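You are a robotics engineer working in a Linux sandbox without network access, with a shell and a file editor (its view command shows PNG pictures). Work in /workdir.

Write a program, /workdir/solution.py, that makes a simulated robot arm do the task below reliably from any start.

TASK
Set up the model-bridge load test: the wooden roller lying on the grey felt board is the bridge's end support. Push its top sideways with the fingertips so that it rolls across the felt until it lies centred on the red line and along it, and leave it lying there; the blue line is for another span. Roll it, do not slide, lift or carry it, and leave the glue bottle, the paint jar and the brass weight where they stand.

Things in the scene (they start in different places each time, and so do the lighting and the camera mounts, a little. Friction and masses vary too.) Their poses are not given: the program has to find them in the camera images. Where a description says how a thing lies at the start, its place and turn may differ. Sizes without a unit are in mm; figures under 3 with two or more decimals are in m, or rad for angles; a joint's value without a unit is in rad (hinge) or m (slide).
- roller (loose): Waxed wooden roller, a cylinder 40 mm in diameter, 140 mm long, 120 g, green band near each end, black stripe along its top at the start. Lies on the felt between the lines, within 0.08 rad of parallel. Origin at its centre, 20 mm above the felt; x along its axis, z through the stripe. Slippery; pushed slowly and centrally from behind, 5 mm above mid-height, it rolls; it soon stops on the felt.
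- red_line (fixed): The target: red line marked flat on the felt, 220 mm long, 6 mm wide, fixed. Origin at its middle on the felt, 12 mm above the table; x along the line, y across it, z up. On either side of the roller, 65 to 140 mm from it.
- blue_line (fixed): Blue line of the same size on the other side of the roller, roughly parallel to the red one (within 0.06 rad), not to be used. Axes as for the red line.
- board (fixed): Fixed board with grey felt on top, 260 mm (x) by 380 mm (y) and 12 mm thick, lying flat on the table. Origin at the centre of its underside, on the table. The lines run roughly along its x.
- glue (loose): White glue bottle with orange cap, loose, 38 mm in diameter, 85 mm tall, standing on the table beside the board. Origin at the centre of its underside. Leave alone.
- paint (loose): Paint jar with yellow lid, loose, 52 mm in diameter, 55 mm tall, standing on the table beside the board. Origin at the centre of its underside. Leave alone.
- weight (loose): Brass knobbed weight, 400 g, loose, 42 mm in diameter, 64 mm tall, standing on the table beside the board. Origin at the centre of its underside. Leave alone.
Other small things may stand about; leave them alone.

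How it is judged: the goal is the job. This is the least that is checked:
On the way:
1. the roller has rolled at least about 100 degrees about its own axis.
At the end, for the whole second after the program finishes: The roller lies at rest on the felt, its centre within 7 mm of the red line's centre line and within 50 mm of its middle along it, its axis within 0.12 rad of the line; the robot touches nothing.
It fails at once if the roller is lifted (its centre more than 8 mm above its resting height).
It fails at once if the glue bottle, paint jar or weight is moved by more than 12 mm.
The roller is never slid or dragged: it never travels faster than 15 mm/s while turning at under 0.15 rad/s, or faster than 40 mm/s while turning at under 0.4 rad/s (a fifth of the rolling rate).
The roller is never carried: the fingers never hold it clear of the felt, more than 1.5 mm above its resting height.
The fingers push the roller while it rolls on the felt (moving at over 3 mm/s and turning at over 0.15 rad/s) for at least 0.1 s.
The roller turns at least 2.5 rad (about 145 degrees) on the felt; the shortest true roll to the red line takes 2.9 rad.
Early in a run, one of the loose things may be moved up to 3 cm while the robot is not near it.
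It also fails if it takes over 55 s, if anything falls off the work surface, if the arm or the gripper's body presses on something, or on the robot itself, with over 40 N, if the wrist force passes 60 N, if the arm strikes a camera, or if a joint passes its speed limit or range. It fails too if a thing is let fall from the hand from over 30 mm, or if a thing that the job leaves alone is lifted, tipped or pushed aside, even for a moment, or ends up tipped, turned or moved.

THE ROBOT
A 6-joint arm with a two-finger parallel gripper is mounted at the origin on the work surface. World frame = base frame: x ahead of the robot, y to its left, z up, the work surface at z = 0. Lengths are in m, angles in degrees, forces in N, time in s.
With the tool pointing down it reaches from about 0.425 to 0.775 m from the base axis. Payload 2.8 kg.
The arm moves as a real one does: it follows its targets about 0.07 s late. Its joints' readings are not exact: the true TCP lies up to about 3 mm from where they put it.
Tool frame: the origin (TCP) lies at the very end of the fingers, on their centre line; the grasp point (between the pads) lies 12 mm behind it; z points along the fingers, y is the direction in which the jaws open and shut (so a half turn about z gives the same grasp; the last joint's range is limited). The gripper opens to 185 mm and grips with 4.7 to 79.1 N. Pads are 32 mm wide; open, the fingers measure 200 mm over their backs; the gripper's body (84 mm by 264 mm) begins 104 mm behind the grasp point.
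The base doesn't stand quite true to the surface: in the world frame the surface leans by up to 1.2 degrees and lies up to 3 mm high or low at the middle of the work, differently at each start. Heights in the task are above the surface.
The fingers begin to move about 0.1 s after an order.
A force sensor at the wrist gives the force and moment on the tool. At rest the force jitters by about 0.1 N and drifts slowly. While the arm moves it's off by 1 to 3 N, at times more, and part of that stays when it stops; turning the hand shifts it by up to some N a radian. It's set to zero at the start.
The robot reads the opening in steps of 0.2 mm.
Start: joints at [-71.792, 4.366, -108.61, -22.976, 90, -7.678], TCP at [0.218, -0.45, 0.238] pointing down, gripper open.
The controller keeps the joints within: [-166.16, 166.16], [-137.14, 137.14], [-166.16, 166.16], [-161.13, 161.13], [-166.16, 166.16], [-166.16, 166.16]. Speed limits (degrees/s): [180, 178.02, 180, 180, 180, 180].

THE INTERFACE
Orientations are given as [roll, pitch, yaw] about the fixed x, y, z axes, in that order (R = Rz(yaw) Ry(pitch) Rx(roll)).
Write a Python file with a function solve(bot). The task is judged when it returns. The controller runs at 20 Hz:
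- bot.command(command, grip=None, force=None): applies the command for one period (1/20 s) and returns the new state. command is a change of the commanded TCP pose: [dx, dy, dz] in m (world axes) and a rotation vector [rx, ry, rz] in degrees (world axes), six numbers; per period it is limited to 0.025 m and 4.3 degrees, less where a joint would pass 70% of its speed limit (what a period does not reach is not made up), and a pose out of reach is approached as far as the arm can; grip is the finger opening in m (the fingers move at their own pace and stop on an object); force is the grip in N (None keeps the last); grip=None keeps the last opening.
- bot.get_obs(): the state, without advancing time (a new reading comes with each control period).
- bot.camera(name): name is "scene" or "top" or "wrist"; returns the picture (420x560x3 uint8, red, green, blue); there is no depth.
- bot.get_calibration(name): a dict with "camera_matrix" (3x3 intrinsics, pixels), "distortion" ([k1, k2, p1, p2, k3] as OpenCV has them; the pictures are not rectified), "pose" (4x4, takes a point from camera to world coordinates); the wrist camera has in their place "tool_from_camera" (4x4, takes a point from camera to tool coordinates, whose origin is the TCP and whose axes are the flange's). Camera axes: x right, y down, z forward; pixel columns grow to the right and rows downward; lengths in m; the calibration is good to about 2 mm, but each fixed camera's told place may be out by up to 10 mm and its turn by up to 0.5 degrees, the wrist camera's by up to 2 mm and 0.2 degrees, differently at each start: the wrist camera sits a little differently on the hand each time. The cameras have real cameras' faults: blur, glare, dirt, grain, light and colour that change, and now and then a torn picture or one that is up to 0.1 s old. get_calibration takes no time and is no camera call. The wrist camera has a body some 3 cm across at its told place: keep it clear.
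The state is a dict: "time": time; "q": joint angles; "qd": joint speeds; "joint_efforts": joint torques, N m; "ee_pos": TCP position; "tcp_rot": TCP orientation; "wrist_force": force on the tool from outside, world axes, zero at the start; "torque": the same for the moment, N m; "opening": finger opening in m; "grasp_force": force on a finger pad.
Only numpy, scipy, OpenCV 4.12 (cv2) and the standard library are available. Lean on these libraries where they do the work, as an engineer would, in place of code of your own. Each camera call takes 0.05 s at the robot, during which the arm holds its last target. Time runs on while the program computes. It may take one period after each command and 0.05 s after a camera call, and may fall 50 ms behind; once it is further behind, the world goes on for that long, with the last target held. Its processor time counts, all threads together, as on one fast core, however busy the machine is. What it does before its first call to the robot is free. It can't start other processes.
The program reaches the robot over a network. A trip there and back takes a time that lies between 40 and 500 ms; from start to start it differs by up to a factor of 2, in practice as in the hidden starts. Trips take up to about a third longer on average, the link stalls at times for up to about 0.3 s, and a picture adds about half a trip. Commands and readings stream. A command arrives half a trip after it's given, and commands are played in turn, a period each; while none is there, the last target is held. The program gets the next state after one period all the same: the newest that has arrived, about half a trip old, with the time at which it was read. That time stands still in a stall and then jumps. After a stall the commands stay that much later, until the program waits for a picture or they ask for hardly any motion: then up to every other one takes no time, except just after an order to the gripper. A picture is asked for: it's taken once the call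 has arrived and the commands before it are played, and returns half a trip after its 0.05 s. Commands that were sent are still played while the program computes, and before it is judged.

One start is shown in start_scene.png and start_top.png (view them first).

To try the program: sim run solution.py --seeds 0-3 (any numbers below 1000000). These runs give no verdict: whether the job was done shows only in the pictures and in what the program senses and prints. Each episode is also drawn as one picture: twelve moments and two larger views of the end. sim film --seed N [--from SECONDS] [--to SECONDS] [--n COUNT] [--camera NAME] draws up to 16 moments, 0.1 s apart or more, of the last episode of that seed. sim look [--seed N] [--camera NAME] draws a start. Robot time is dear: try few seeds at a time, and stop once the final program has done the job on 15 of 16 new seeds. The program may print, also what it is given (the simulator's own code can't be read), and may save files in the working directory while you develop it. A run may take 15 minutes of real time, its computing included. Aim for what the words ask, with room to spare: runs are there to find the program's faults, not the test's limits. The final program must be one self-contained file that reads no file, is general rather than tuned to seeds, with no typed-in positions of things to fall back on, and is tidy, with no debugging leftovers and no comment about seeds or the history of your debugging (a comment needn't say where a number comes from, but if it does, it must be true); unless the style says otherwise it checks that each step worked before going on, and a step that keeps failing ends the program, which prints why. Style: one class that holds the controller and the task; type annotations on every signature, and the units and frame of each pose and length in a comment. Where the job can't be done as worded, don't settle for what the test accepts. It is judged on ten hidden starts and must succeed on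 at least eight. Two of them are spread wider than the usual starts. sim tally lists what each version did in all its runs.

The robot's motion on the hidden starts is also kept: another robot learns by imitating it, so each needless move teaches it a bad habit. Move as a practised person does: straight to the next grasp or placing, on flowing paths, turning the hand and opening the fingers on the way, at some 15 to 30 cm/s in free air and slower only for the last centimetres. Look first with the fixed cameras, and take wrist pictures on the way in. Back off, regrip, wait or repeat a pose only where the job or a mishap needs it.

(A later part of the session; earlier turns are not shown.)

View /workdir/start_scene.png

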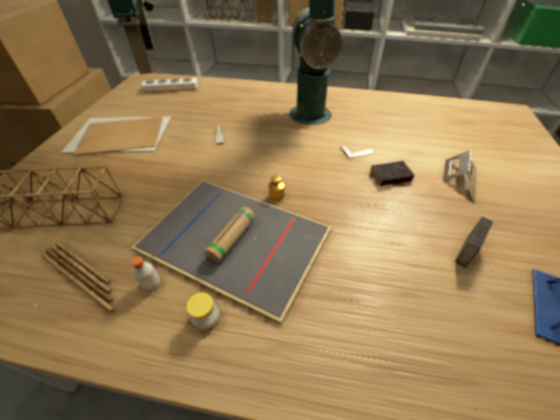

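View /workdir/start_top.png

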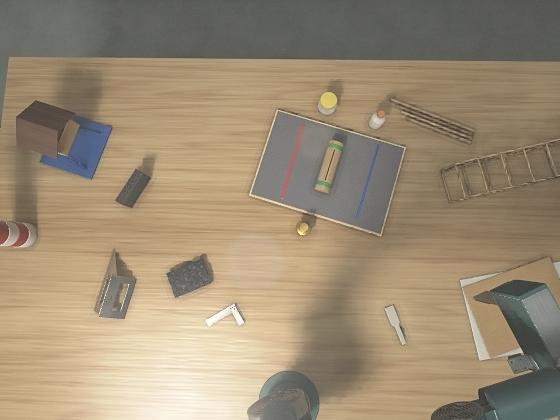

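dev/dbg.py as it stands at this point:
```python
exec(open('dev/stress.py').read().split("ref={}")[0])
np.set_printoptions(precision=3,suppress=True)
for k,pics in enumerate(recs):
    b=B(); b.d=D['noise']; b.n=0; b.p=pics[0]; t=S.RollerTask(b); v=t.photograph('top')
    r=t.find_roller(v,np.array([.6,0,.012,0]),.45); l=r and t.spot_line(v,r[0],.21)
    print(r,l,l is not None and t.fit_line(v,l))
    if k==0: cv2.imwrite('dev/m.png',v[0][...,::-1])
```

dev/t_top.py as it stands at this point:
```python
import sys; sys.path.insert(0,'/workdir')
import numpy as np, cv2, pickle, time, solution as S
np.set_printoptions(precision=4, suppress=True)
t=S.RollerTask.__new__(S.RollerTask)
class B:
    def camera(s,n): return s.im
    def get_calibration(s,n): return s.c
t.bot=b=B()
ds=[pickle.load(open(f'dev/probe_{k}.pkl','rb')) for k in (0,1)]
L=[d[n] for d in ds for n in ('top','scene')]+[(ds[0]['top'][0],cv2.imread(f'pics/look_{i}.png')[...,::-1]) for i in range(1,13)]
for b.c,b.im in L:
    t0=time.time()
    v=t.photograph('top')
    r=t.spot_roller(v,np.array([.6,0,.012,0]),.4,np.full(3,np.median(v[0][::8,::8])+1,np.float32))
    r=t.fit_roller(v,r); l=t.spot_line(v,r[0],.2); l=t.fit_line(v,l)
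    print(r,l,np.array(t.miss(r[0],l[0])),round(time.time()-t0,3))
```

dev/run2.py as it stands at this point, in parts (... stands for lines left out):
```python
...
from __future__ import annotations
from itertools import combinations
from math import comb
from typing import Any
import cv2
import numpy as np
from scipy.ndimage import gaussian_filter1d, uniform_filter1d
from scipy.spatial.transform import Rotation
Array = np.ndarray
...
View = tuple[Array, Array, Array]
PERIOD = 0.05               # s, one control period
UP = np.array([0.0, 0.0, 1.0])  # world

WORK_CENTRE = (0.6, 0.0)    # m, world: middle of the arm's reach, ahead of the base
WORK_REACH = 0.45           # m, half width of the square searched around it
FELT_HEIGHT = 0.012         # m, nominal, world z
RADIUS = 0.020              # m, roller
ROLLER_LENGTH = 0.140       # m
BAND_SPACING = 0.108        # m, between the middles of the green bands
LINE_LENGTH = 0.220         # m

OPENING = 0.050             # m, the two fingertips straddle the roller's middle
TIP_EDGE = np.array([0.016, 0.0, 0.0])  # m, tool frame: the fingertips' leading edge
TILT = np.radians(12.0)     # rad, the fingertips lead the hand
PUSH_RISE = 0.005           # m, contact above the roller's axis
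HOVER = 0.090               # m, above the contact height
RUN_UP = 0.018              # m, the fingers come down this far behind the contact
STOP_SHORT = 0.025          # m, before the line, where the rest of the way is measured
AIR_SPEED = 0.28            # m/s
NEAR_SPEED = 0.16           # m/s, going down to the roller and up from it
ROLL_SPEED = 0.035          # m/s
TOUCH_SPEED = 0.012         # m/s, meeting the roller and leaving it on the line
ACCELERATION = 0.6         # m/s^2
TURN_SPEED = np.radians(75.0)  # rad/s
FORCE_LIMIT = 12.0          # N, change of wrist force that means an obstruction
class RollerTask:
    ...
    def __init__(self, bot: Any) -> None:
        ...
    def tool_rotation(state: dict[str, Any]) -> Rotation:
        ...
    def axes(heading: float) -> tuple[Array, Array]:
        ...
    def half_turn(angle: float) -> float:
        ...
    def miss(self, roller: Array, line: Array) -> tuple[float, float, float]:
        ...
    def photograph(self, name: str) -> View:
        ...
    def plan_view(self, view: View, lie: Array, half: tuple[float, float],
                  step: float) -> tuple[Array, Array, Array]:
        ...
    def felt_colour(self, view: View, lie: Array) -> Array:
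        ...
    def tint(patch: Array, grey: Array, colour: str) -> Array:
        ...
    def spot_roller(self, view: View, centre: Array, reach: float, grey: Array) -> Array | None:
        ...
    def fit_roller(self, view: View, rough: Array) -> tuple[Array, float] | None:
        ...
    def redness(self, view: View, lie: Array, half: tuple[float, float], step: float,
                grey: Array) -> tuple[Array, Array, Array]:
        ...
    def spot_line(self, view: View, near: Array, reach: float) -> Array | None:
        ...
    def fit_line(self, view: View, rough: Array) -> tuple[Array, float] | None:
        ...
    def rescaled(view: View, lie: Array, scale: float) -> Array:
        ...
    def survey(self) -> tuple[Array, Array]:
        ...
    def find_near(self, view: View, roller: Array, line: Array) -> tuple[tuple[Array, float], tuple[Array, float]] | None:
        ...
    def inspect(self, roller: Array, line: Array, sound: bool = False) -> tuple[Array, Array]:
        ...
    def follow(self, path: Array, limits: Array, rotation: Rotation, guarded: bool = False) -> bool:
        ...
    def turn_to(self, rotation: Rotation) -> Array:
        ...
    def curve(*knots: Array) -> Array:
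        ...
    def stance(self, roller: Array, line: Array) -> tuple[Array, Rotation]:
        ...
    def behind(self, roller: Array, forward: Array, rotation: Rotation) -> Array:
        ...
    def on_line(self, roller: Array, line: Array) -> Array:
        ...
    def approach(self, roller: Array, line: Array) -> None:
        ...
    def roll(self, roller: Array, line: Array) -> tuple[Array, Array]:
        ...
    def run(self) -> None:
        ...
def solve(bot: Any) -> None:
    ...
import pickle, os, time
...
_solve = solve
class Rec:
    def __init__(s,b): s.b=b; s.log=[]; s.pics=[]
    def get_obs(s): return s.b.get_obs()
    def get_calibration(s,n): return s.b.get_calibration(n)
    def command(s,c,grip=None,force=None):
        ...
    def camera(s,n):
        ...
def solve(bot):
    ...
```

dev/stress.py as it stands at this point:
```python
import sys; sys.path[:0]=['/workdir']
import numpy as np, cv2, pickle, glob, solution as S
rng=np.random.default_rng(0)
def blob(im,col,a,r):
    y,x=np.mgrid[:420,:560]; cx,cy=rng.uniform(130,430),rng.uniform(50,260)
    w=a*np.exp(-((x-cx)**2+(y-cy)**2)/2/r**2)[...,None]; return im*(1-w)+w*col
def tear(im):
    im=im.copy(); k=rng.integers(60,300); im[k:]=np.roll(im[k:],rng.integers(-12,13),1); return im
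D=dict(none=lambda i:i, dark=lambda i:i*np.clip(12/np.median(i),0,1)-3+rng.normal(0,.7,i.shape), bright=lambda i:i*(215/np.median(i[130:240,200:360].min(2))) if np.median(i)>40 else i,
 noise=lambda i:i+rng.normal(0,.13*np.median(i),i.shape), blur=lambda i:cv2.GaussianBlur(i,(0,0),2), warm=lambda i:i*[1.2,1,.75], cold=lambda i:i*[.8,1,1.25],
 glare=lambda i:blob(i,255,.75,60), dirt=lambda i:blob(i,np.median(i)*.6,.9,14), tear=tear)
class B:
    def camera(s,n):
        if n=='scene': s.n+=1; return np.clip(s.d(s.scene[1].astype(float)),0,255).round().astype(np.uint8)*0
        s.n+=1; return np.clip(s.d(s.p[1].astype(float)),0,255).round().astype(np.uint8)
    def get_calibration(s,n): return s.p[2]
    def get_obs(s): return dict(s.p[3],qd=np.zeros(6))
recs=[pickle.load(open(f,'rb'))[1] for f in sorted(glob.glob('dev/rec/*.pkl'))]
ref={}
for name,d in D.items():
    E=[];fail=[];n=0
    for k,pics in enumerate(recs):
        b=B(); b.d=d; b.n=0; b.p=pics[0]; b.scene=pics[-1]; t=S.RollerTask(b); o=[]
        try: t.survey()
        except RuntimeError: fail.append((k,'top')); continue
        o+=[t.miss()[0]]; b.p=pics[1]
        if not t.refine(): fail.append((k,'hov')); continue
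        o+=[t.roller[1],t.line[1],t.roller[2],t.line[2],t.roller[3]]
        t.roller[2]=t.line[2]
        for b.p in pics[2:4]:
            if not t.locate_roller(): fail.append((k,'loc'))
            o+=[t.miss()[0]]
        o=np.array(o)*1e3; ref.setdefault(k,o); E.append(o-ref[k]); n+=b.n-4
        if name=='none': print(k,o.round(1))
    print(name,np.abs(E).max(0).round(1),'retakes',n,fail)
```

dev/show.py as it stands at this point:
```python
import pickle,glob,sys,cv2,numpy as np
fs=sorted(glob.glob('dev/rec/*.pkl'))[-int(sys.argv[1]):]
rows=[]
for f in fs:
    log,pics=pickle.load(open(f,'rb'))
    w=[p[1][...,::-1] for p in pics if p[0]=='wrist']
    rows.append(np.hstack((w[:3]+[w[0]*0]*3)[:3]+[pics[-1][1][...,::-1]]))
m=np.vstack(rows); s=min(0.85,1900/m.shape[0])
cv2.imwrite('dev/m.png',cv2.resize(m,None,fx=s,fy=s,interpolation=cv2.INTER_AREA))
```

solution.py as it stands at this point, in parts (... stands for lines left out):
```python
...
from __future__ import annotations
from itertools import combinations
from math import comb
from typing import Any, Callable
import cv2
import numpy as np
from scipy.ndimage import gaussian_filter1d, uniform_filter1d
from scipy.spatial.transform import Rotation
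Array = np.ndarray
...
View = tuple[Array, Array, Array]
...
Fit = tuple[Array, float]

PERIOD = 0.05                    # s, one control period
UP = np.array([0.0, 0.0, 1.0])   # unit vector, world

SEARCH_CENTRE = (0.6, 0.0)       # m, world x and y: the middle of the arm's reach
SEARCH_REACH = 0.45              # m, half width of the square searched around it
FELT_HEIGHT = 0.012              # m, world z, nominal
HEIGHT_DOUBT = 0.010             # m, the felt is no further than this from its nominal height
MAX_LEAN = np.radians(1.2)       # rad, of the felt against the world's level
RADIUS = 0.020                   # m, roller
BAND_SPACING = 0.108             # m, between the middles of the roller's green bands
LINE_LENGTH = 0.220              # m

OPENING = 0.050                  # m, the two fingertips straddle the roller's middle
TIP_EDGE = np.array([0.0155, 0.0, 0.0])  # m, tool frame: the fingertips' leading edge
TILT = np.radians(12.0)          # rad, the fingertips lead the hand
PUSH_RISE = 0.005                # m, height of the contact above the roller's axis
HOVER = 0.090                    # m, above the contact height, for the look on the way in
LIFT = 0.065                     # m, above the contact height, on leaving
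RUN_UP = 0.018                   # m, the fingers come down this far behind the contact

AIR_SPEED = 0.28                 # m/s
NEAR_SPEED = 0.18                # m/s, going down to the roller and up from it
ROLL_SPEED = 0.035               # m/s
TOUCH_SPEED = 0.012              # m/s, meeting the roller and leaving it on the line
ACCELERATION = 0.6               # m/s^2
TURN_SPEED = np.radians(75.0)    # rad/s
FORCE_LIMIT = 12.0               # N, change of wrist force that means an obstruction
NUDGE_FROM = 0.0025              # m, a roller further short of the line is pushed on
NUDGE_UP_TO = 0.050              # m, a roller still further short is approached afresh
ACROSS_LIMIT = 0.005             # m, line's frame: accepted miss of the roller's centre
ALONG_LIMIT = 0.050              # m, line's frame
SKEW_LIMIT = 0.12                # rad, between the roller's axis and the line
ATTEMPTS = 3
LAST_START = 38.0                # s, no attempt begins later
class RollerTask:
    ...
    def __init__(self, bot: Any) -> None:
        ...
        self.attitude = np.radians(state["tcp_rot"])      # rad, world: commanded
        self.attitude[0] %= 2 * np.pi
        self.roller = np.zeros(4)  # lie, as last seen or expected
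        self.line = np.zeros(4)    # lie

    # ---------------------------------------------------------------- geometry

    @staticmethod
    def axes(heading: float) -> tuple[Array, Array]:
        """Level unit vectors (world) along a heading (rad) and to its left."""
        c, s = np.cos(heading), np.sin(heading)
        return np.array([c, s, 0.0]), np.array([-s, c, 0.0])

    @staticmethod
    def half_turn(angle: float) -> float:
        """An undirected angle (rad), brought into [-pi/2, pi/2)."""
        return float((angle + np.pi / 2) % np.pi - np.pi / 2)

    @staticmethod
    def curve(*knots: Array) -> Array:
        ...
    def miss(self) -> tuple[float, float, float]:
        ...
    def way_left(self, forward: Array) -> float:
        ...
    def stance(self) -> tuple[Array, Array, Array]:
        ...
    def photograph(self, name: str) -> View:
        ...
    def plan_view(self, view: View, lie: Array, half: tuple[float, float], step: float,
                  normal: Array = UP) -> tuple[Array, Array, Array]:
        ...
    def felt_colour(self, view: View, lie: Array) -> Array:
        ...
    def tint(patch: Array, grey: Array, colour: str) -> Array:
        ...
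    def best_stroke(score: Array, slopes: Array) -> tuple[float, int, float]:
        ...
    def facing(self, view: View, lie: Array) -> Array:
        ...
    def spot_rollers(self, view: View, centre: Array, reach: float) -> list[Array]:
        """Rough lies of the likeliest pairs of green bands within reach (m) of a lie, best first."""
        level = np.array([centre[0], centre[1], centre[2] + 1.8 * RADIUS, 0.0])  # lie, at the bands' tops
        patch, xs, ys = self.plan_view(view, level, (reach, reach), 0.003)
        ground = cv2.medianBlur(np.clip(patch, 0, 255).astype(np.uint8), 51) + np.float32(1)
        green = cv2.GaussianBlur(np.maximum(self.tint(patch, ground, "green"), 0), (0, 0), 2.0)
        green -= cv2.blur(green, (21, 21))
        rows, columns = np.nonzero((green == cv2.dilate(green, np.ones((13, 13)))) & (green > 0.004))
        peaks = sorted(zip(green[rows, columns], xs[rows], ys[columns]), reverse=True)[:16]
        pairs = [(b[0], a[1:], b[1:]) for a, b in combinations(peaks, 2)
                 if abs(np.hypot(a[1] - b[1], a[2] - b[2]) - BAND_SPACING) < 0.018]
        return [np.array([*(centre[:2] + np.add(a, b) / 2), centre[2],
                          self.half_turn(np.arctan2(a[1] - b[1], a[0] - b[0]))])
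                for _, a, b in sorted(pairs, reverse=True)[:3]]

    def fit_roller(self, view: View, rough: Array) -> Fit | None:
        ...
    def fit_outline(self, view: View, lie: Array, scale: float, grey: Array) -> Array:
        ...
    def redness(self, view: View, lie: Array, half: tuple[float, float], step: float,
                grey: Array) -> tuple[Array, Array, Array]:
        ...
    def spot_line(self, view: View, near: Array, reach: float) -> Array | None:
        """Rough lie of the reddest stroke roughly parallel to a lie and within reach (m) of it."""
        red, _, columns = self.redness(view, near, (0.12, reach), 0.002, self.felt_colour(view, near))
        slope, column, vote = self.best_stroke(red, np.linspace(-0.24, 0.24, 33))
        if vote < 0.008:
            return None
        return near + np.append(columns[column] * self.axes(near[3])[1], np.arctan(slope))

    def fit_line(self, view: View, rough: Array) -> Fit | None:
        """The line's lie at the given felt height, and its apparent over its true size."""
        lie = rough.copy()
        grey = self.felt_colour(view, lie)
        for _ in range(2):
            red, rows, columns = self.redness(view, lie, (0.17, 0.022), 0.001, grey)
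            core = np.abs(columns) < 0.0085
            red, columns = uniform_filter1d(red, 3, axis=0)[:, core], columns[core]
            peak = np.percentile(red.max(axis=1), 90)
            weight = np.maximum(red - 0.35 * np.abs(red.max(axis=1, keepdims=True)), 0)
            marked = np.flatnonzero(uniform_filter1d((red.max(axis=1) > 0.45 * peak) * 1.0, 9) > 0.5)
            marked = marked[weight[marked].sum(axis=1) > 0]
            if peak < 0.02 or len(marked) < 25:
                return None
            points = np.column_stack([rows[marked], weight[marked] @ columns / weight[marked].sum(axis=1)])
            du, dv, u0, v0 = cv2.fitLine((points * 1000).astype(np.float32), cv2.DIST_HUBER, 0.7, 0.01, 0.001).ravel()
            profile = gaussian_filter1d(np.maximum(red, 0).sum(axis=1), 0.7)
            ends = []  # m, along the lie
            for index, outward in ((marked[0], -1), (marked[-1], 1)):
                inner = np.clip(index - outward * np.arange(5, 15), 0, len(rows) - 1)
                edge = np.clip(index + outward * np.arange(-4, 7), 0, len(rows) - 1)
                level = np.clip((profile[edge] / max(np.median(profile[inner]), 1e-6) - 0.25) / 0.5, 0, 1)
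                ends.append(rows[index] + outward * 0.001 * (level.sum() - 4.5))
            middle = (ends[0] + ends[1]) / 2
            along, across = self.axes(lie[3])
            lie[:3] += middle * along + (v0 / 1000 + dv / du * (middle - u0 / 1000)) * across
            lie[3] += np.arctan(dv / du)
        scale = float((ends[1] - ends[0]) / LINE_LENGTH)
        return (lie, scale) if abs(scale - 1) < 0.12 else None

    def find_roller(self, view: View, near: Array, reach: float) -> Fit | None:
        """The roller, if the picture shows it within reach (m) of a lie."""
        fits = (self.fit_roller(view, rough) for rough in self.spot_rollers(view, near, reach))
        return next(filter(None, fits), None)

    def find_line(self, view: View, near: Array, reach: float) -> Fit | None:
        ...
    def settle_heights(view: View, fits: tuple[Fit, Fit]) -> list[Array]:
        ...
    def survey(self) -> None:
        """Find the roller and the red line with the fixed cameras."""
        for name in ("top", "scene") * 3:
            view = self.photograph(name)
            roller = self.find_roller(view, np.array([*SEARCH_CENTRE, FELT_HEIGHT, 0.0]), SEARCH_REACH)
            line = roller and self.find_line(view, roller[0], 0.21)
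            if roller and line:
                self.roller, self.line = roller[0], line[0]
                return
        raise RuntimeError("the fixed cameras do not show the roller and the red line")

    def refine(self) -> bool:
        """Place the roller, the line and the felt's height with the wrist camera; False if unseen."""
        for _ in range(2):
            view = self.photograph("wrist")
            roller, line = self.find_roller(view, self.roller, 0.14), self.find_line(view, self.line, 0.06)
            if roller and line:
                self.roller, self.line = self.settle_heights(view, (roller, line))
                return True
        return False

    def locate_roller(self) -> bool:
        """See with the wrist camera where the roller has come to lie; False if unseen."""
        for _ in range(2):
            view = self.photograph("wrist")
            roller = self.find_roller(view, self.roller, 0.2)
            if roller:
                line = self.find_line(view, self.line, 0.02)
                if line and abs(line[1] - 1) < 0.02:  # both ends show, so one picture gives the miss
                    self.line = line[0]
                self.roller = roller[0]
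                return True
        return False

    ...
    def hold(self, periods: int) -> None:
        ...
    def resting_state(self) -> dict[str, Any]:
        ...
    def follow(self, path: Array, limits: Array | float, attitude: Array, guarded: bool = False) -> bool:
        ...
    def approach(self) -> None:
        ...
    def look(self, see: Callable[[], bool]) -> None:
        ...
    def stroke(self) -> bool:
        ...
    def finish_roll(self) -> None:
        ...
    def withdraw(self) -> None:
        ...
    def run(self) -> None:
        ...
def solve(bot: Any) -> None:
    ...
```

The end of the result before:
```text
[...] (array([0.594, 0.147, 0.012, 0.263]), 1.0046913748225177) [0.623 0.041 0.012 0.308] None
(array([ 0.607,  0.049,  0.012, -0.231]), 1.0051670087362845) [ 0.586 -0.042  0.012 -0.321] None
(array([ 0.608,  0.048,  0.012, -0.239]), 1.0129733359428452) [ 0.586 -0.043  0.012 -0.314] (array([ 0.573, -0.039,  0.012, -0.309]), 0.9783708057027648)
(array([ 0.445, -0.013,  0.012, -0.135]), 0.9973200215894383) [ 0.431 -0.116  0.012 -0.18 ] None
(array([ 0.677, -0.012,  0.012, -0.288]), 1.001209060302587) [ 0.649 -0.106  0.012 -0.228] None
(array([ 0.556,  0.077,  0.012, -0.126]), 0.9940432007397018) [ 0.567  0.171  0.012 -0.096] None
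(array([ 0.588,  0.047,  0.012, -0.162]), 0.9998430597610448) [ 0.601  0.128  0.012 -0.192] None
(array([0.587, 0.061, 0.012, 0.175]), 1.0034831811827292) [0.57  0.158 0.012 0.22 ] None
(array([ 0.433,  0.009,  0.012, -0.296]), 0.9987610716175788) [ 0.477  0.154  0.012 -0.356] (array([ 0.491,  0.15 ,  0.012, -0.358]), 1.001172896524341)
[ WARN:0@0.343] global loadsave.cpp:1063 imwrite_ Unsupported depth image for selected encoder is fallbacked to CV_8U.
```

```bash
cd /workdir; python3 - <<'E'
s=open('solution.py').read()
i=s.index("    def fit_line("); j=s.index("    def find_roller")
s=s[:i]+'''    def fit_line(self, view: View, rough: Array) -> Fit | None:
        """The line's lie at the given felt height, and its apparent over its true size."""
        lie = rough.copy()
        grey = self.felt_colour(view, lie)
        step = 0.001  # m per pixel
        for _ in range(2):
            red, rows, columns = self.redness(view, lie, (0.18, 0.022), step, grey)
            profile = red[:, np.abs(columns) < 0.0035].mean(axis=1)
            # The ends: the best rise and fall of redness that lie about the line's length apart.
            rise = gaussian_filter1d(profile, 2.5, order=1)
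            plausible = np.abs((rows - rows[:, None]) / LINE_LENGTH - 1) < 0.1
            first, last = np.unravel_index(np.where(plausible, rise[:, None] - rise, -1).argmax(), plausible.shape)
            level = np.percentile(profile[first:last], 90)
            marked = first + np.flatnonzero(gaussian_filter1d(profile, 2.0)[first:last] > 0.4 * level)
            if level < 0.02 or len(marked) < 25 or min(rise[first], -rise[last]) < 0.02 * level:
                return None
            ends = []  # m, along the lie
            for index, edge in ((first, rise), (last, -rise)):
                near = slice(max(index - 3, 0), index + 4)
                ends.append(np.average(rows[near], weights=np.maximum(edge[near] - 0.6 * edge[index], 0)))
            weight = np.maximum(red[marked] - 0.3 * level, 1e-6) * (np.abs(columns) < 0.0075)
            points = np.column_stack([rows[marked], weight @ columns / weight.sum(axis=1)])  # m, lie's frame
            du, dv, u, v = cv2.fitLine((points / step).astype(np.float32), cv2.DIST_HUBER, 0.7, 0.01, 0.001).ravel()
            middle = (ends[0] + ends[1]) / 2
            along, across = self.axes(lie[3])
            lie[:3] += middle * along + (v * step + dv / du * (middle - u * step)) * across
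            lie[3] += np.arctan(dv / du)
        return lie, float((ends[1] - ends[0]) / LINE_LENGTH)

'''+s[j:]
open('solution.py','w').write(s)
E
sed -i 's/^rng=/np.set_printoptions(suppress=True,linewidth=200)\nrng=/' dev/stress.py; python3 dev/stress.py
sed -i 's/r=t.spot_roller.*/r=t.find_roller(v,np.array([.6,0,.012,0]),.45)/; s/r=t.fit_roller(v,r); //' dev/t_top.py; python3 dev/t_top.py 2>&1 | tail -3; sed -i 's/np.array(t.miss(r\[0\],l\[0\])),//' dev/t_top.py; python3 dev/t_top.py
```

```text
0 [  96.9   29.   -66.5   14.7   13.9 -306.8   11.3    0.2]
1 [110.7 133.3  24.9  10.6  10.8 272.6   9.7  -0.2]
2 [  94.8   46.3  -41.3   10.4    9.5 -249.2   11.    -0.3]
3 [  94.8   46.2  -41.3   10.3    9.4 -243.3   10.8    0. ]
4 [ 103.6  -11.1 -113.9   11.9   10.  -149.3   24.7    1. ]
5 [  98.8  -13.7 -107.9    9.8   10.4 -283.4   24.6   -0.3]
6 [ -94.3   76.4  171.1   16.6   16.  -141.1   -0.4   -0.4]
7 [ -81.8   46.6  131.2   11.5   11.6 -170.4    3.1   16.7]
8 [-97.3  55.4 149.8  11.1  10.7 166.2   0.6   0.9]
9 [-130.9   26.5  149.5    6.3    5.8 -317.4   -0.6   -0.4]
none [0. 0. 0. 0. 0. 0. 0. 0.] retakes 0 []
dark [  0.6   0.2   0.1   0.3   0.6   7.5   0.4 190.8] retakes 0 []
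bright [ 1.2  0.7  0.3  1.8  0.9 22.  85.6  0.7] retakes 3 [(0, 'loc'), (4, 'loc'), (5, 'loc')]
noise [ 0.6  0.3  0.3  0.3  1.3  5.5  0.3 14. ] retakes 0 [(3, 'hov')]
blur [ 1.4  0.2  0.2  0.3  0.8  5.5  0.2 13.8] retakes 0 []
warm [ 0.7  0.2  0.   0.   0.1  5.8 54.5  0.4] retakes 0 []
cold [ 0.4  0.3  0.   0.   0.1  2.5  0.2 13.9] retakes 0 []
glare [ 0.4  0.3  0.3  1.3  0.8  6.9  0.7 10.6] retakes 7 [(1, 'loc'), (7, 'hov')]
dirt [0.  0.3 0.  0.9 0.  7.4 0.  0. ] retakes 0 []
tear [ 0.6  3.5  1.6  1.2  0.2  3.2  0.4 13.8] retakes 2 []
    print(r,l,np.array(t.miss(r[0],l[0])),round(time.time()-t0,3))
                       ~~~~~~^^^^^^^^^^^
TypeError: RollerTask.miss() takes 1 positional argument but 3 were given
(array([ 0.4749,  0.0311,  0.012 , -0.3043]), 1.005996337489183) (array([ 0.4552, -0.0647,  0.012 , -0.3303]), 1.0047699677833437) 0.029
(array([ 0.451 ,  0.0277,  0.012 , -0.3015]), 1.0414123503136161) (array([ 0.4334, -0.0699,  0.012 , -0.3222]), 1.0326835526750398) 0.025
(array([0.5939, 0.1473, 0.012 , 0.2768]), 0.9934901946708948) (array([0.6186, 0.039 , 0.012 , 0.3099]), 0.9829577408923448) 0.024
(array([0.6089, 0.1326, 0.012 , 0.2779]), 0.9979238261568587) (array([0.635 , 0.0251, 0.012 , 0.3073]), 0.9981161032018898) 0.024
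(array([ 0.6045,  0.0445,  0.012 , -0.2652]), 0.9828023944529312) (array([ 0.569 , -0.0406,  0.012 , -0.3386]), 0.9726954905498948) 0.025
(array([0.6082, 0.039 , 0.012 , 0.0042]), 0.9919593947866042) (array([ 0.6118, -0.0848,  0.012 ,  0.0033]), 0.9899520397419092) 0.025
(array([ 0.6894, -0.0073,  0.012 , -0.2773]), 0.9726140651745144) (array([ 0.648 , -0.1176,  0.012 , -0.3392]), 0.9714028322826362) 0.025
(array([ 0.6014,  0.0437,  0.012 , -0.1583]), 0.9925599460069744) (array([ 0.5956,  0.1282,  0.012 , -0.1759]), 0.9898391739050395) 0.026
(array([ 0.5566,  0.0791,  0.012 , -0.1501]), 0.9975076874480905) (array([ 0.5582,  0.1735,  0.012 , -0.1147]), 0.9834400856800705) 0.026
(array([ 0.4514, -0.0315,  0.012 , -0.1783]), 0.9967784151922501) (array([ 0.4318, -0.1338,  0.012 , -0.2082]), 0.9956141480174985) 0.025
(array([ 0.5061, -0.0026,  0.012 ,  0.1459]), 0.9932685629908922) (array([0.5054, 0.0844, 0.012 , 0.1612]), 0.9997328677713738) 0.027
(array([0.5765, 0.051 , 0.012 , 0.187 ]), 0.9798500800237637) (array([0.5491, 0.1432, 0.012 , 0.2326]), 0.9719172551789198) 0.028
(array([ 0.7009, -0.0139,  0.012 , -0.3181]), 0.9916413561873052) (array([ 0.6666, -0.1053,  0.012 , -0.2636]), 0.986600365448183) 0.026
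(array([ 0.454 ,  0.0077,  0.012 , -0.3138]), 0.9798584233290476) (array([ 0.4981,  0.1278,  0.012 , -0.3536]), 0.9735561652123621) 0.026
(array([ 0.6143, -0.0033,  0.012 , -0.2493]), 0.9903975942969774) (array([ 0.6039, -0.0886,  0.012 , -0.2646]), 0.9825692255235774) 0.026
(array([ 0.5992,  0.0695,  0.012 , -0.1633]), 0.9881726999489567) (array([ 0.5911, -0.0277,  0.012 , -0.1973]), 0.9862408504767621) 0.025
```

```bash
cd /workdir; python3 - <<'E'
s=open('solution.py').read()
def rep(a,b):
    global s
    assert s.count(a)==1,a
    s=s.replace(a,b)
rep('''            view = self.photograph("wrist")
            roller = self.find_roller(view, self.roller, 0.2)
            if roller:
                line = self.find_line(view, self.line, 0.02)
                if line and abs(line[1] - 1) < 0.02:  # both ends show, so one picture gives the miss
                    self.line = line[0]
''','''            roller = self.find_roller(self.photograph("wrist"), self.roller, NEAR_REACH, NEAR_TURN)
            if roller:
''')
rep('''            roller, line = self.find_roller(view, self.roller, 0.14), self.find_line(view, self.line, 0.06)
''','''            roller = self.find_roller(view, self.roller, NEAR_REACH, NEAR_TURN)
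            line = roller and self.find_line(view, self.line, 0.06, roller[0])
''')
rep("self.find_line(view, roller[0], 0.21)","self.find_line(view, roller[0], 0.21, roller[0])")
rep("FELT_HEIGHT, 0.0]), SEARCH_REACH)","FELT_HEIGHT, 0.0]), SEARCH_REACH, np.pi)")
i=s.index("    def find_roller("); j=s.index("    @staticmethod\n    def settle_heights")
s=s[:i]+'''    def find_roller(self, view: View, near: Array, reach: float, turn: float) -> Fit | None:
        """The roller, if the picture shows it within reach (m) and turn (rad) of a lie."""
        likely = [lie for lie in self.spot_rollers(view, near, reach) if abs(self.half_turn(lie[3] - near[3])) < turn]
        return next(filter(None, (self.fit_roller(view, lie) for lie in likely[:3])), None)

    def find_line(self, view: View, near: Array, reach: float, roller: Array) -> Fit | None:
        """The red line, if the picture shows it within reach (m) to either side of a lie."""
        # Shaded wood looks red, so the roller (a lie) is painted over first.
        along, across = self.axes(roller[3])
        rim = [(RADIUS + 0.003) * (np.cos(a) * across + np.sin(a) * UP) for a in np.arange(16) * np.pi / 8]
        hull = np.array([[*(roller[:3] + RADIUS * UP + side * (ROLLER_LENGTH + 0.004) * along + point), 1.0]
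                         for side in (-0.5, 0.5) for point in rim]) @ view[1].T
        outline = cv2.convexHull(np.round(hull[:, :2] / hull[:, 2:]).astype(np.int32))  # pixels
        view = (cv2.fillConvexPoly(view[0].copy(), outline, self.felt_colour(view, near).tolist()), *view[1:])
        rough = self.spot_line(view, near, reach)
        return None if rough is None else self.fit_line(view, rough)

'''+s[j:]
rep("sorted(pairs, reverse=True)[:3]]","sorted(pairs, reverse=True)]")
rep("FELT_HEIGHT = ","NEAR_REACH = 0.13                # m, half width of the square searched around the expected roller\nNEAR_TURN = 0.35                 # rad, largest turn from the expected roller\nFELT_HEIGHT = ")
rep("BAND_SPACING = ","ROLLER_LENGTH = 0.140            # m\nBAND_SPACING = ")
open('solution.py','w').write(s)
t=open('dev/stress.py').read()
t=t.replace("t.roller[2]=t.line[2]","t.roller[2]=t.line[2]; f=t.stance()[0]; t.roller[:3]+=t.way_left(f)*f")
t=t.replace("        o=np.array(o)","        b.p=pics[-2]\n        if not t.refine(): fail.append((k,'re'))\n        o+=[t.miss()[0],t.line[2]]\n        o=np.array(o)").replace("b.n-4","b.n-5")
open('dev/stress.py','w').write(t)
E
python3 dev/stress.py
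```

```text
0 [  96.9   29.   -66.6   14.7   13.9 -306.8   10.9    0.1    0.3   13.9]
1 [110.7 133.3  24.9  10.6  10.8 272.6   9.6  -0.1  -0.2  11.2]
2 [  94.7   46.3  -41.3   10.4    9.5 -249.2   10.8   -0.2   -0.2    9.4]
3 [  94.7   46.2  -41.3   10.3    9.4 -243.3   10.6    0.3    0.     9.5]
4 [ 103.6  -11.1 -113.9   11.9   10.  -149.3   24.1    0.9    1.1   10.2]
5 [  98.8  -13.7 -107.9    9.8   10.4 -283.4   24.2   -0.5   -0.3    9.3]
6 [ -94.3   76.4  171.1   16.6   16.  -141.1    0.3   -0.1   -0.4   15.8]
7 [ -81.8   46.6  131.2   11.5   11.6 -170.4    3.4    3.1   -0.9   13.5]
8 [-97.3  55.4 149.8  11.1  10.7 166.2   0.8   0.8   1.2  10.4]
9 [-130.9   26.5  149.5    6.3    5.8 -317.4    0.1    0.2   -0.7    5.8]
none [0. 0. 0. 0. 0. 0. 0. 0. 0. 0.] retakes 0 []
dark [0.4 0.2 0.2 0.3 0.7 5.1 0.5 0.3 0.3 1. ] retakes 0 []
bright [ 1.2  0.7  0.3  1.8  0.9 22.  24.2  0.9  0.5  0.7] retakes 3 [(0, 'loc'), (4, 'loc'), (5, 'loc')]
noise [0.6 0.3 0.5 0.5 1.2 7.4 0.5 0.5 0.3 0.8] retakes 0 [(2, 'hov'), (7, 'hov')]
blur [1.4 0.2 0.3 0.3 0.8 5.5 0.3 0.4 0.4 0.6] retakes 0 []
warm [0.7 0.2 0.  0.  0.1 5.8 0.2 0.1 0.3 0.1] retakes 0 []
cold [0.4 0.3 0.  0.  0.1 2.5 0.4 0.  0.4 0.1] retakes 0 []
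glare [ 0.5  0.3  0.1  1.8  0.3  4.7 10.6  0.4  0.4  0.6] retakes 9 [(1, 're'), (3, 'loc'), (7, 'hov')]
dirt [0.2 0.4 0.2 0.4 0.5 5.9 0.2 0.1 0.2 0. ] retakes 0 []
tear [0.4 2.1 1.6 4.  4.9 5.9 1.6 1.5 0.4 0.3] retakes 6 []
```

```bash
cd /workdir; cat > dev/dbg.py <<'E'
exec(open('dev/stress.py').read().split("ref={}")[0])
np.set_printoptions(precision=3,suppress=True)
for k in (2,7):
  for _ in range(4):
    pics=recs[k]
    b=B(); b.d=D['noise']; b.n=0; b.p=pics[0]; b.scene=pics[-1]; t=S.RollerTask(b); t.survey(); b.p=pics[1]; v=t.photograph('wrist')
    r=t.find_roller(v,t.roller,.13,.35); l=t.spot_line(v,t.line,.06)
    print(t.roller,t.line,r,l,l is not None and t.fit_line(v,l))
E
python3 dev/dbg.py
```

```text
[ 0.608  0.049  0.012 -0.246] [ 0.611 -0.052  0.012 -0.319] (array([ 0.599,  0.047,  0.012, -0.248]), 0.9966795115743876) [ 0.61  -0.056  0.012 -0.319] (array([ 0.565, -0.04 ,  0.012, -0.323]), 0.9899504147626298)
[ 0.607  0.049  0.012 -0.231] [ 0.641 -0.062  0.012 -0.316] (array([ 0.599,  0.046,  0.012, -0.245]), 0.9957268174792766) [ 0.64  -0.066  0.012 -0.316] None
[ 0.608  0.049  0.012 -0.24 ] [ 0.571 -0.039  0.012 -0.312] (array([ 0.599,  0.047,  0.012, -0.249]), 0.99467900110908) [ 0.57  -0.043  0.012 -0.312] (array([ 0.565, -0.04 ,  0.012, -0.323]), 0.9915351575623679)
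[ 0.608  0.049  0.012 -0.245] [ 0.573 -0.039  0.012 -0.319] (array([ 0.599,  0.046,  0.012, -0.246]), 0.9972442880763439) [ 0.572 -0.043  0.012 -0.319] (array([ 0.565, -0.04 ,  0.012, -0.322]), 0.9905773849720517)
[ 0.588  0.047  0.012 -0.203] [ 0.577  0.133  0.012 -0.182] (array([ 0.592,  0.046,  0.012, -0.167]), 0.9985516830129626) [ 0.577  0.133  0.012 -0.182] (array([ 0.586,  0.131,  0.012, -0.187]), 0.9988153424926798)
[ 0.588  0.048  0.012 -0.148] [ 0.584  0.131  0.012 -0.187] (array([ 0.592,  0.047,  0.012, -0.17 ]), 0.998665440015759) [ 0.584  0.131  0.012 -0.187] (array([ 0.586,  0.131,  0.012, -0.187]), 0.9991494281840301)
[ 0.588  0.047  0.012 -0.163] [ 0.635  0.122  0.012 -0.179] (array([ 0.591,  0.046,  0.012, -0.171]), 0.9984520374758287) [ 0.635  0.122  0.012 -0.179] (array([ 0.586,  0.131,  0.012, -0.188]), 0.9991695694896521)
[ 0.587  0.046  0.012 -0.162] [ 0.62   0.125  0.012 -0.179] (array([ 0.592,  0.047,  0.012, -0.172]), 0.9986484211944696) [ 0.62   0.125  0.012 -0.179] (array([ 0.586,  0.131,  0.012, -0.187]), 0.9990875040211668)
```

```bash
cd /workdir; python3 - <<'E'
s=open('solution.py').read()
a='''        rough = self.spot_line(view, near, reach)
'''
assert a in s
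s=s.replace(a,'''        lengthwise = self.axes(near[3])[0]
        abreast = near + np.append((roller - near)[:3] @ lengthwise * lengthwise, 0)  # lie, beside the roller
        rough = self.spot_line(view, abreast, reach)
''')
open('solution.py','w').write(s)
E
python3 dev/stress.py | tail -9; cat solution.py dev/tail.py > dev/run.py; sim run dev/run.py --seeds 100-105; python3 dev/show.py 6
```

View /workdir/dev/m.png

```text
dark [0.4 0.2 0.2 0.3 0.8 5.1 0.5 0.3 0.3 0.9] retakes 0 []
bright [ 1.2  0.7  0.3  1.8  0.9 22.  24.2  0.9  0.5  0.7] retakes 3 [(0, 'loc'), (4, 'loc'), (5, 'loc')]
noise [1.5 0.3 0.2 0.4 0.8 6.4 0.6 0.5 0.3 1.1] retakes 0 []
blur [1.4 0.2 0.3 0.3 0.8 5.5 0.4 0.4 0.4 0.7] retakes 0 []
warm [0.7 0.2 0.  0.  0.1 5.8 0.2 0.1 0.3 0.1] retakes 0 []
cold [0.4 0.3 0.  0.  0.1 2.5 0.3 0.  0.4 0.1] retakes 0 []
glare [0.5 0.4 0.1 1.1 0.4 6.1 0.3 0.3 0.8 2.1] retakes 7 [(1, 'hov'), (7, 'hov'), (9, 're')]
dirt [0.3 0.4 0.1 0.  0.2 3.  0.3 0.3 0.4 0.1] retakes 0 []
tear [0.4 3.4 1.2 0.8 0.1 7.9 0.4 0.1 0.1 0.1] retakes 6 []
seed 100: ran (12.44 s)
  peaks (forces smoothed over 0.04 s; joint_speed as a share of its limit): {'wrist_N': 3.79, 'joint_speed': 0.24}
  printed:
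    survey t=0.13 [ 0.5199  0.0421  0.012  -0.2726] [ 0.5537  0.1379  0.012  -0.2964] [-101.5149   -4.415     0.0238]
    refine t=3.17 [ 0.5243  0.0528  0.0113 -0.2787] [ 0.5587  0.1484  0.0106 -0.3074] [-101.5371   -3.8808    0.0287]
    locate_roller t=8.61 [ 0.5516  0.151   0.0106 -0.2814] [ 0.5587  0.1484  0.0106 -0.3074] [ 0.3511 -7.5844  0.026 ]
    locate_roller t=9.77 [ 0.5522  0.1513  0.0106 -0.2849] [ 0.5587  0.1484  0.0106 -0.3074] [ 0.7549 -7.0261  0.0225]
    done: +0.8 mm across the line, -7.0 mm along it, +0.022 rad askew
    T 9.7667 ['top', 'wrist', 'wrist', 'wrist']
    /workdir/dev/rec/1799214760267824504.pkl
seed 101: ran (13.8 s)
  peaks (forces smoothed over 0.04 s; joint_speed as a share of its limit): {'wrist_N': 1.87, 'joint_speed': 0.22}
  printed:
    survey t=0.11 [0.6711 0.0602 0.012  0.0554] [ 0.6996 -0.0667  0.012   0.0556] [128.2696 -21.4519  -0.0002]
    refine t=3.87 [0.6731 0.0603 0.0126 0.0532] [ 0.7008 -0.0667  0.014   0.0418] [128.0049 -22.3996   0.0114]
    locate_roller t=10.07 [ 0.6791 -0.0667  0.014   0.0496] [ 0.7008 -0.0667  0.014   0.0418] [  0.8161 -21.7204   0.0077]
    locate_roller t=11.21 [ 0.6796 -0.0666  0.014   0.0509] [ 0.7008 -0.0667  0.014   0.0418] [  0.9232 -21.1708   0.0091]
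    done: +0.9 mm across the line, -21.2 mm along it, +0.009 rad askew
    T 11.2083 ['top', 'wrist', 'wrist', 'wrist']
    /workdir/dev/rec/1799214761603553215.pkl
seed 102: ran (13.77 s)
  peaks (forces smoothed over 0.04 s; joint_speed as a share of its limit): {'wrist_N': 2.83, 'joint_speed': 0.24}
  printed:
    survey t=0.12 [ 0.6744 -0.0121  0.012  -0.0998] [ 0.6599 -0.1399  0.012  -0.135 ] [128.6522  -2.8076   0.0352]
    refine t=3.67 [ 0.6664 -0.0222  0.0076 -0.1015] [ 0.6512 -0.1499  0.0071 -0.1448] [128.52    -3.3661   0.0433]
    locate_roller t=9.95 [ 0.6528 -0.1523  0.0071 -0.105 ] [ 0.6512 -0.1499  0.0071 -0.1448] [-2.1441  1.8868  0.0398]
    locate_roller t=11.11 [ 0.6533 -0.1522  0.0071 -0.1044] [ 0.6512 -0.1499  0.0071 -0.1448] [-2.028   2.403   0.0404]
    done: -2.0 mm across the line, +2.4 mm along it, +0.040 rad askew
    T 11.1083 ['top', 'wrist', 'wrist', 'wrist']
    /workdir/dev/rec/1799214761946657394.pkl
seed 103: ran (12.56 s)
  peaks (forces smoothed over 0.04 s; joint_speed as a share of its limit): {'wrist_N': 3.12, 'joint_speed': 0.3}
  printed:
    survey t=0.12 [ 0.5092 -0.0412  0.012   0.2286] [0.4758 0.0487 0.012  0.263 ] [-95.4216   8.9106  -0.0344]
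    refine t=3.40 [ 0.511  -0.0607  0.008   0.2201] [0.4783 0.0301 0.007  0.2567] [-96.1496   8.5904  -0.0366]
    locate_roller t=8.75 [0.4895 0.0339 0.007  0.2195] [0.4783 0.0301 0.007  0.2567] [ 0.7961 11.7909 -0.0372]
    locate_roller t=9.93 [0.4898 0.0335 0.007  0.2168] [0.4783 0.0301 0.007  0.2567] [ 0.3196 12.0293 -0.0399]
    done: +0.3 mm across the line, +12.0 mm along it, -0.040 rad askew
    T 9.9333 ['top', 'wrist', 'wrist', 'wrist']
    /workdir/dev/rec/1799214760229336077.pkl
seed 104: ran (12.92 s)
  peaks (forces smoothed over 0.04 s; joint_speed as a share of its limit): {'wrist_N': 1.52, 'joint_speed': 0.28}
  printed:
    survey t=0.14 [ 0.5424 -0.027   0.012  -0.2689] [ 0.562   0.0941  0.012  -0.2648] [-121.9843   12.7533   -0.0041]
    refine t=2.98 [ 0.552  -0.0351  0.0119 -0.2832] [ 0.5729  0.0862  0.012  -0.2772] [-122.4301   13.1091   -0.006 ]
    locate_roller t=9.03 [ 0.5851  0.0822  0.012  -0.2874] [ 0.5729  0.0862  0.012  -0.2772] [-0.4987 12.8319 -0.0102]
    locate_roller t=10.22 [ 0.5854  0.082   0.012  -0.284 ] [ 0.5729  0.0862  0.012  -0.2772] [-0.6604 13.1572 -0.0068]
    done: -0.7 mm across the line, +13.2 mm along it, -0.007 rad askew
    T 10.225 ['top', 'wrist', 'wrist', 'wrist']
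    /workdir/dev/rec/1799214769794362327.pkl
seed 105: ran (13.31 s)
  peaks (forces smoothed over 0.04 s; joint_speed as a share of its limit): {'wrist_N': 1.85, 'joint_speed': 0.23}
  printed:
    survey t=0.12 [ 0.5978  0.0862  0.012  -0.0118] [ 0.6055 -0.0169  0.012   0.0029] [103.1044  -7.4399  -0.0147]
    refine t=3.84 [ 0.5862  0.0714  0.0145 -0.005 ] [ 0.594  -0.0319  0.0151  0.0053] [103.2757  -7.3474  -0.0103]
    locate_roller t=9.32 [ 0.5855 -0.0322  0.0151 -0.002 ] [ 0.594  -0.0319  0.0151  0.0053] [-0.2832 -8.5038 -0.0072]
    locate_roller t=10.57 [ 0.5864 -0.0322  0.0151 -0.0038] [ 0.594  -0.0319  0.0151  0.0053] [-0.3146 -7.6201 -0.009 ]
    done: -0.3 mm across the line, -7.6 mm along it, -0.009 rad askew
    T 10.5667 ['top', 'wrist', 'wrist', 'wrist']
    /workdir/dev/rec/1799214770347350824.pkl
seed 100 drawn, picture: /workdir/pics/film_18_100.png
seed 101 drawn, picture: /workdir/pics/film_18_101.png
seed 102 drawn, picture: /workdir/pics/film_18_102.png
seed 103 drawn, picture: /workdir/pics/film_18_103.png
seed 104 drawn, picture: /workdir/pics/film_18_104.png
seed 105 drawn, picture: /workdir/pics/film_18_105.png
6 run
```

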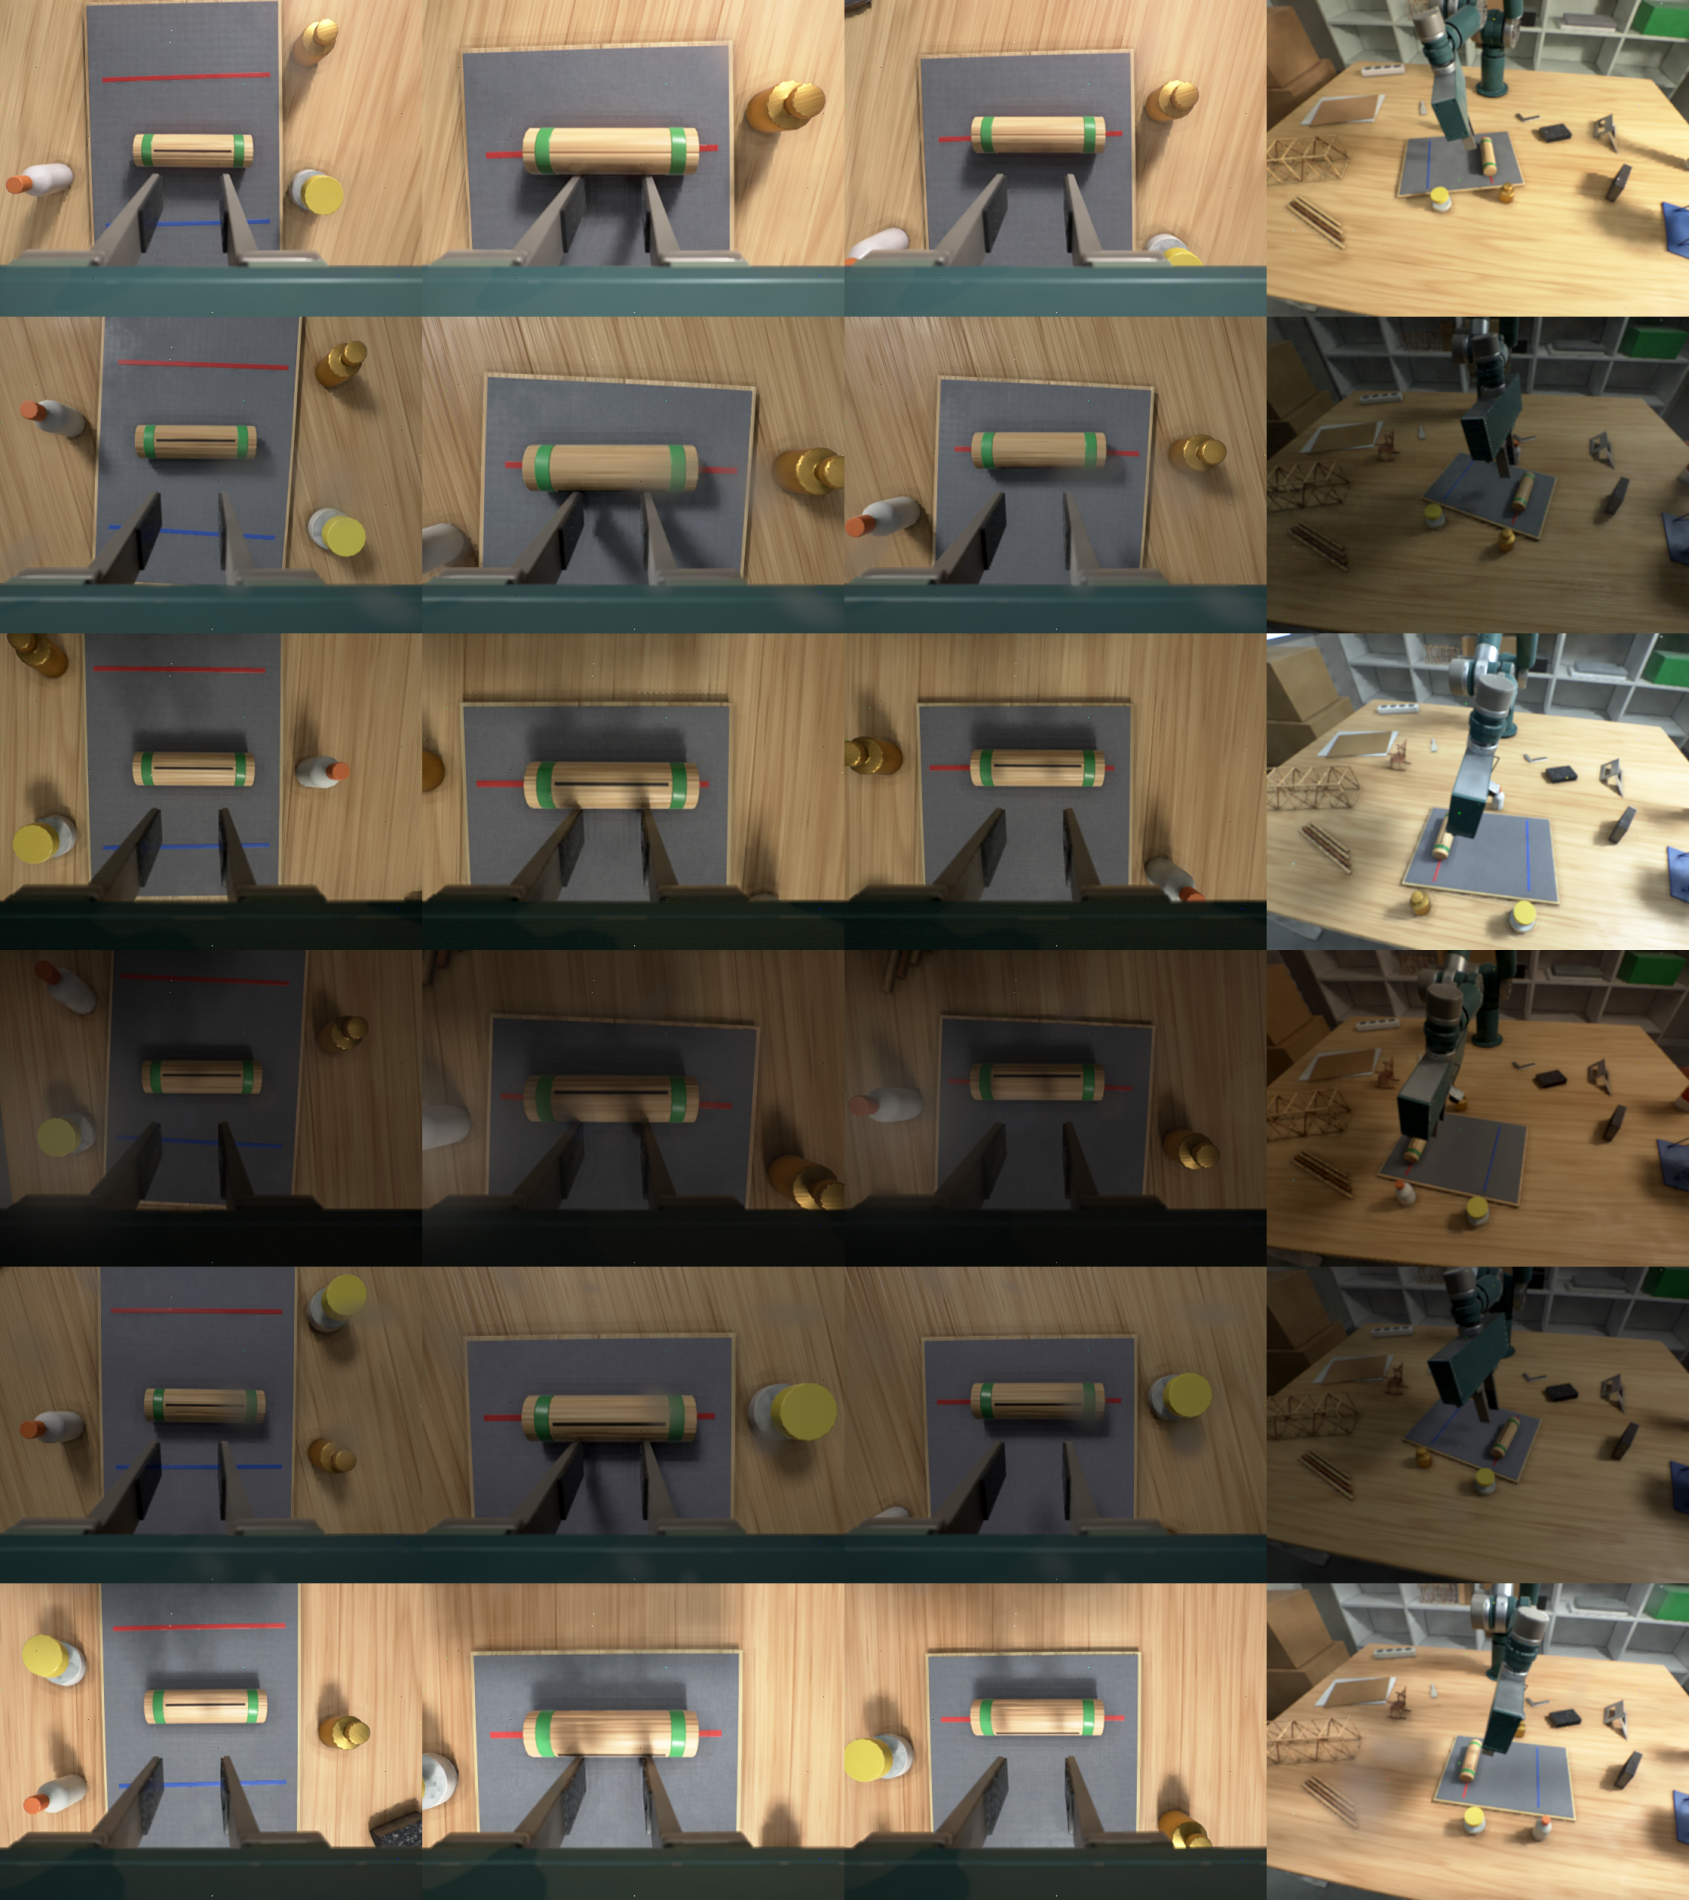

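```bash
cd /workdir; python3 - <<'E'
import pickle,glob,numpy as np
np.set_printoptions(precision=2,suppress=True,linewidth=200)
for f in sorted(glob.glob('dev/rec/*.pkl'))[-6:]:
    log,pics=pickle.load(open(f,'rb'))
    F=np.array([o['wrist_force'] for c,o in log]); T=np.array([o['time'] for c,o in log]); v=np.array([np.linalg.norm(c[:3]) for c,o in log])*20
    a,b=pics[1][4],pics[2][4]
    d=np.linalg.norm(F[a:b]-F[a],axis=1); k=np.linalg.norm(F,axis=1).argmax()
    print('peak',np.linalg.norm(F[k]).round(2),'t',T[k].round(2),'| stroke max dF',d.max().round(2),'at',T[a+d.argmax()].round(2),'rolling sd',F[b-50:b].std(0),'vmax',v.max().round(2), 'gaps',np.sort(np.diff(T[a+1:b]))[-2:])
print((v*1000).round().astype(int))
E
sed -i 's/^HOVER = 0.090/HOVER = 0.100/' solution.py
cat solution.py dev/tail.py > dev/run2.py; cat >> dev/run2.py <<'E'
_r=RollerTask.refine; _n=[0]
def refine(s):
    _n[0]+=1
    if _n[0]==1: return False
    return _r(s)
RollerTask.refine=refine
_s=RollerTask.stroke; _m=[0]
def stroke(s):
    _m[0]+=1
    e=s.stance()[0]*(0.010 if _m[0]==1 else -0.006)
    s.line[:3]+=e; r=_s(s); s.line[:3]-=e; return r
RollerTask.stroke=stroke
E
sim run dev/run2.py --seeds 106
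```

```text
peak 3.52 t 1.12 | stroke max dF 1.83 at 3.75 rolling sd [0.21 0.23 0.18] vmax 0.23 gaps [0.09 0.24]
peak 6.17 t 2.28 | stroke max dF 1.88 at 3.62 rolling sd [0.2  0.21 0.2 ] vmax 0.28 gaps [0.07 0.09]
peak 2.28 t 0.52 | stroke max dF 1.84 at 4.32 rolling sd [0.23 0.23 0.24] vmax 0.28 gaps [0.15 0.28]
peak 2.59 t 4.28 | stroke max dF 2.95 at 4.28 rolling sd [0.2  0.18 0.26] vmax 0.28 gaps [0.12 0.24]
peak 2.42 t 9.32 | stroke max dF 1.77 at 3.38 rolling sd [0.19 0.24 0.25] vmax 0.28 gaps [0.08 0.1 ]
peak 2.94 t 2.92 | stroke max dF 1.81 at 4.3 rolling sd [0.18 0.21 0.2 ] vmax 0.28 gaps [0.07 0.07]
[ 14  28  46  67  98 134 165 195 225 252 271 279 280 280 280 280 280 280 280 280 280 280 280 280 280 280 280 280 280 280 280 280 280 280 280 280 280 280 280 280 280 280 280 280 280 280 280 280 280
 280 280 280 280 280 280 274 259 234 204 174 143 105  73  51  36  20   5   0   0   0   0   7  20  45  73 105 135 160 175 180 175 161 139 115  96  81  69  58  49  40  33  27  22  18  15  13  12  12
  12  12  12  12  12  12  12  13  14  16  18  20  22  25  28  31  33  35  35  35  35  35  35  35  35  35  35  35  35  35  35  35  35  35  35  35  35  35  35  35  35  35  35  35  35  35  35  35  35
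  35  35  35  35  35  35  35  35  35  35  35  35  35  34  32  30  26  24  21  19  17  14  10   6   2   0   0   0   0   0   5  20  45  75 105 135 160 175 175 159 134 104  73  44  20   6   0   0   0
   0]
seed 106: ran (21.2 s)
  peaks (forces smoothed over 0.04 s; joint_speed as a share of its limit): {'wrist_N': 2.72, 'joint_speed': 0.49}
  printed:
    survey t=0.11 [ 0.4942 -0.1293  0.012  -0.0012] [ 0.5133 -0.0321  0.012  -0.047 ] [-97.9401 -14.498    0.0458]
    refine t=4.11 [ 0.4952 -0.127   0.0093 -0.0108] [ 0.5142 -0.0295  0.0112 -0.0483] [-98.3287 -14.2402   0.0375]
    locate_roller t=10.05 [ 0.4967 -0.0188  0.0112 -0.013 ] [ 0.5142 -0.0295  0.0112 -0.0483] [  9.8156 -18.03     0.0354]
    locate_roller t=11.18 [ 0.4968 -0.0193  0.0112 -0.0116] [ 0.5142 -0.0295  0.0112 -0.0483] [  9.3034 -17.9081   0.0367]
    refine t=14.22 [ 0.4975 -0.0183  0.0116 -0.012 ] [ 0.5157 -0.028   0.0122 -0.0517] [  8.6972 -18.6371   0.0397]
    locate_roller t=16.48 [ 0.4969 -0.021   0.0122 -0.0155] [ 0.5157 -0.028   0.0122 -0.0517] [  5.9951 -19.168    0.0362]
    locate_roller t=17.47 [ 0.4968 -0.0256  0.0122 -0.0136] [ 0.5157 -0.028   0.0122 -0.0517] [  1.3617 -18.9787   0.0381]
    locate_roller t=18.62 [ 0.4975 -0.0256  0.0122 -0.0119] [ 0.5157 -0.028   0.0122 -0.0517] [  1.4292 -18.3383   0.0398]
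    done: +1.4 mm across the line, -18.3 mm along it, +0.040 rad askew
    T 18.6167 ['top', 'wrist', 'wrist', 'wrist', 'wrist', 'wrist', 'wrist', 'wrist']
    /workdir/dev/rec/1799214812190961970.pkl
seed 106 drawn, picture: /workdir/pics/film_19_106.png
1 run
```

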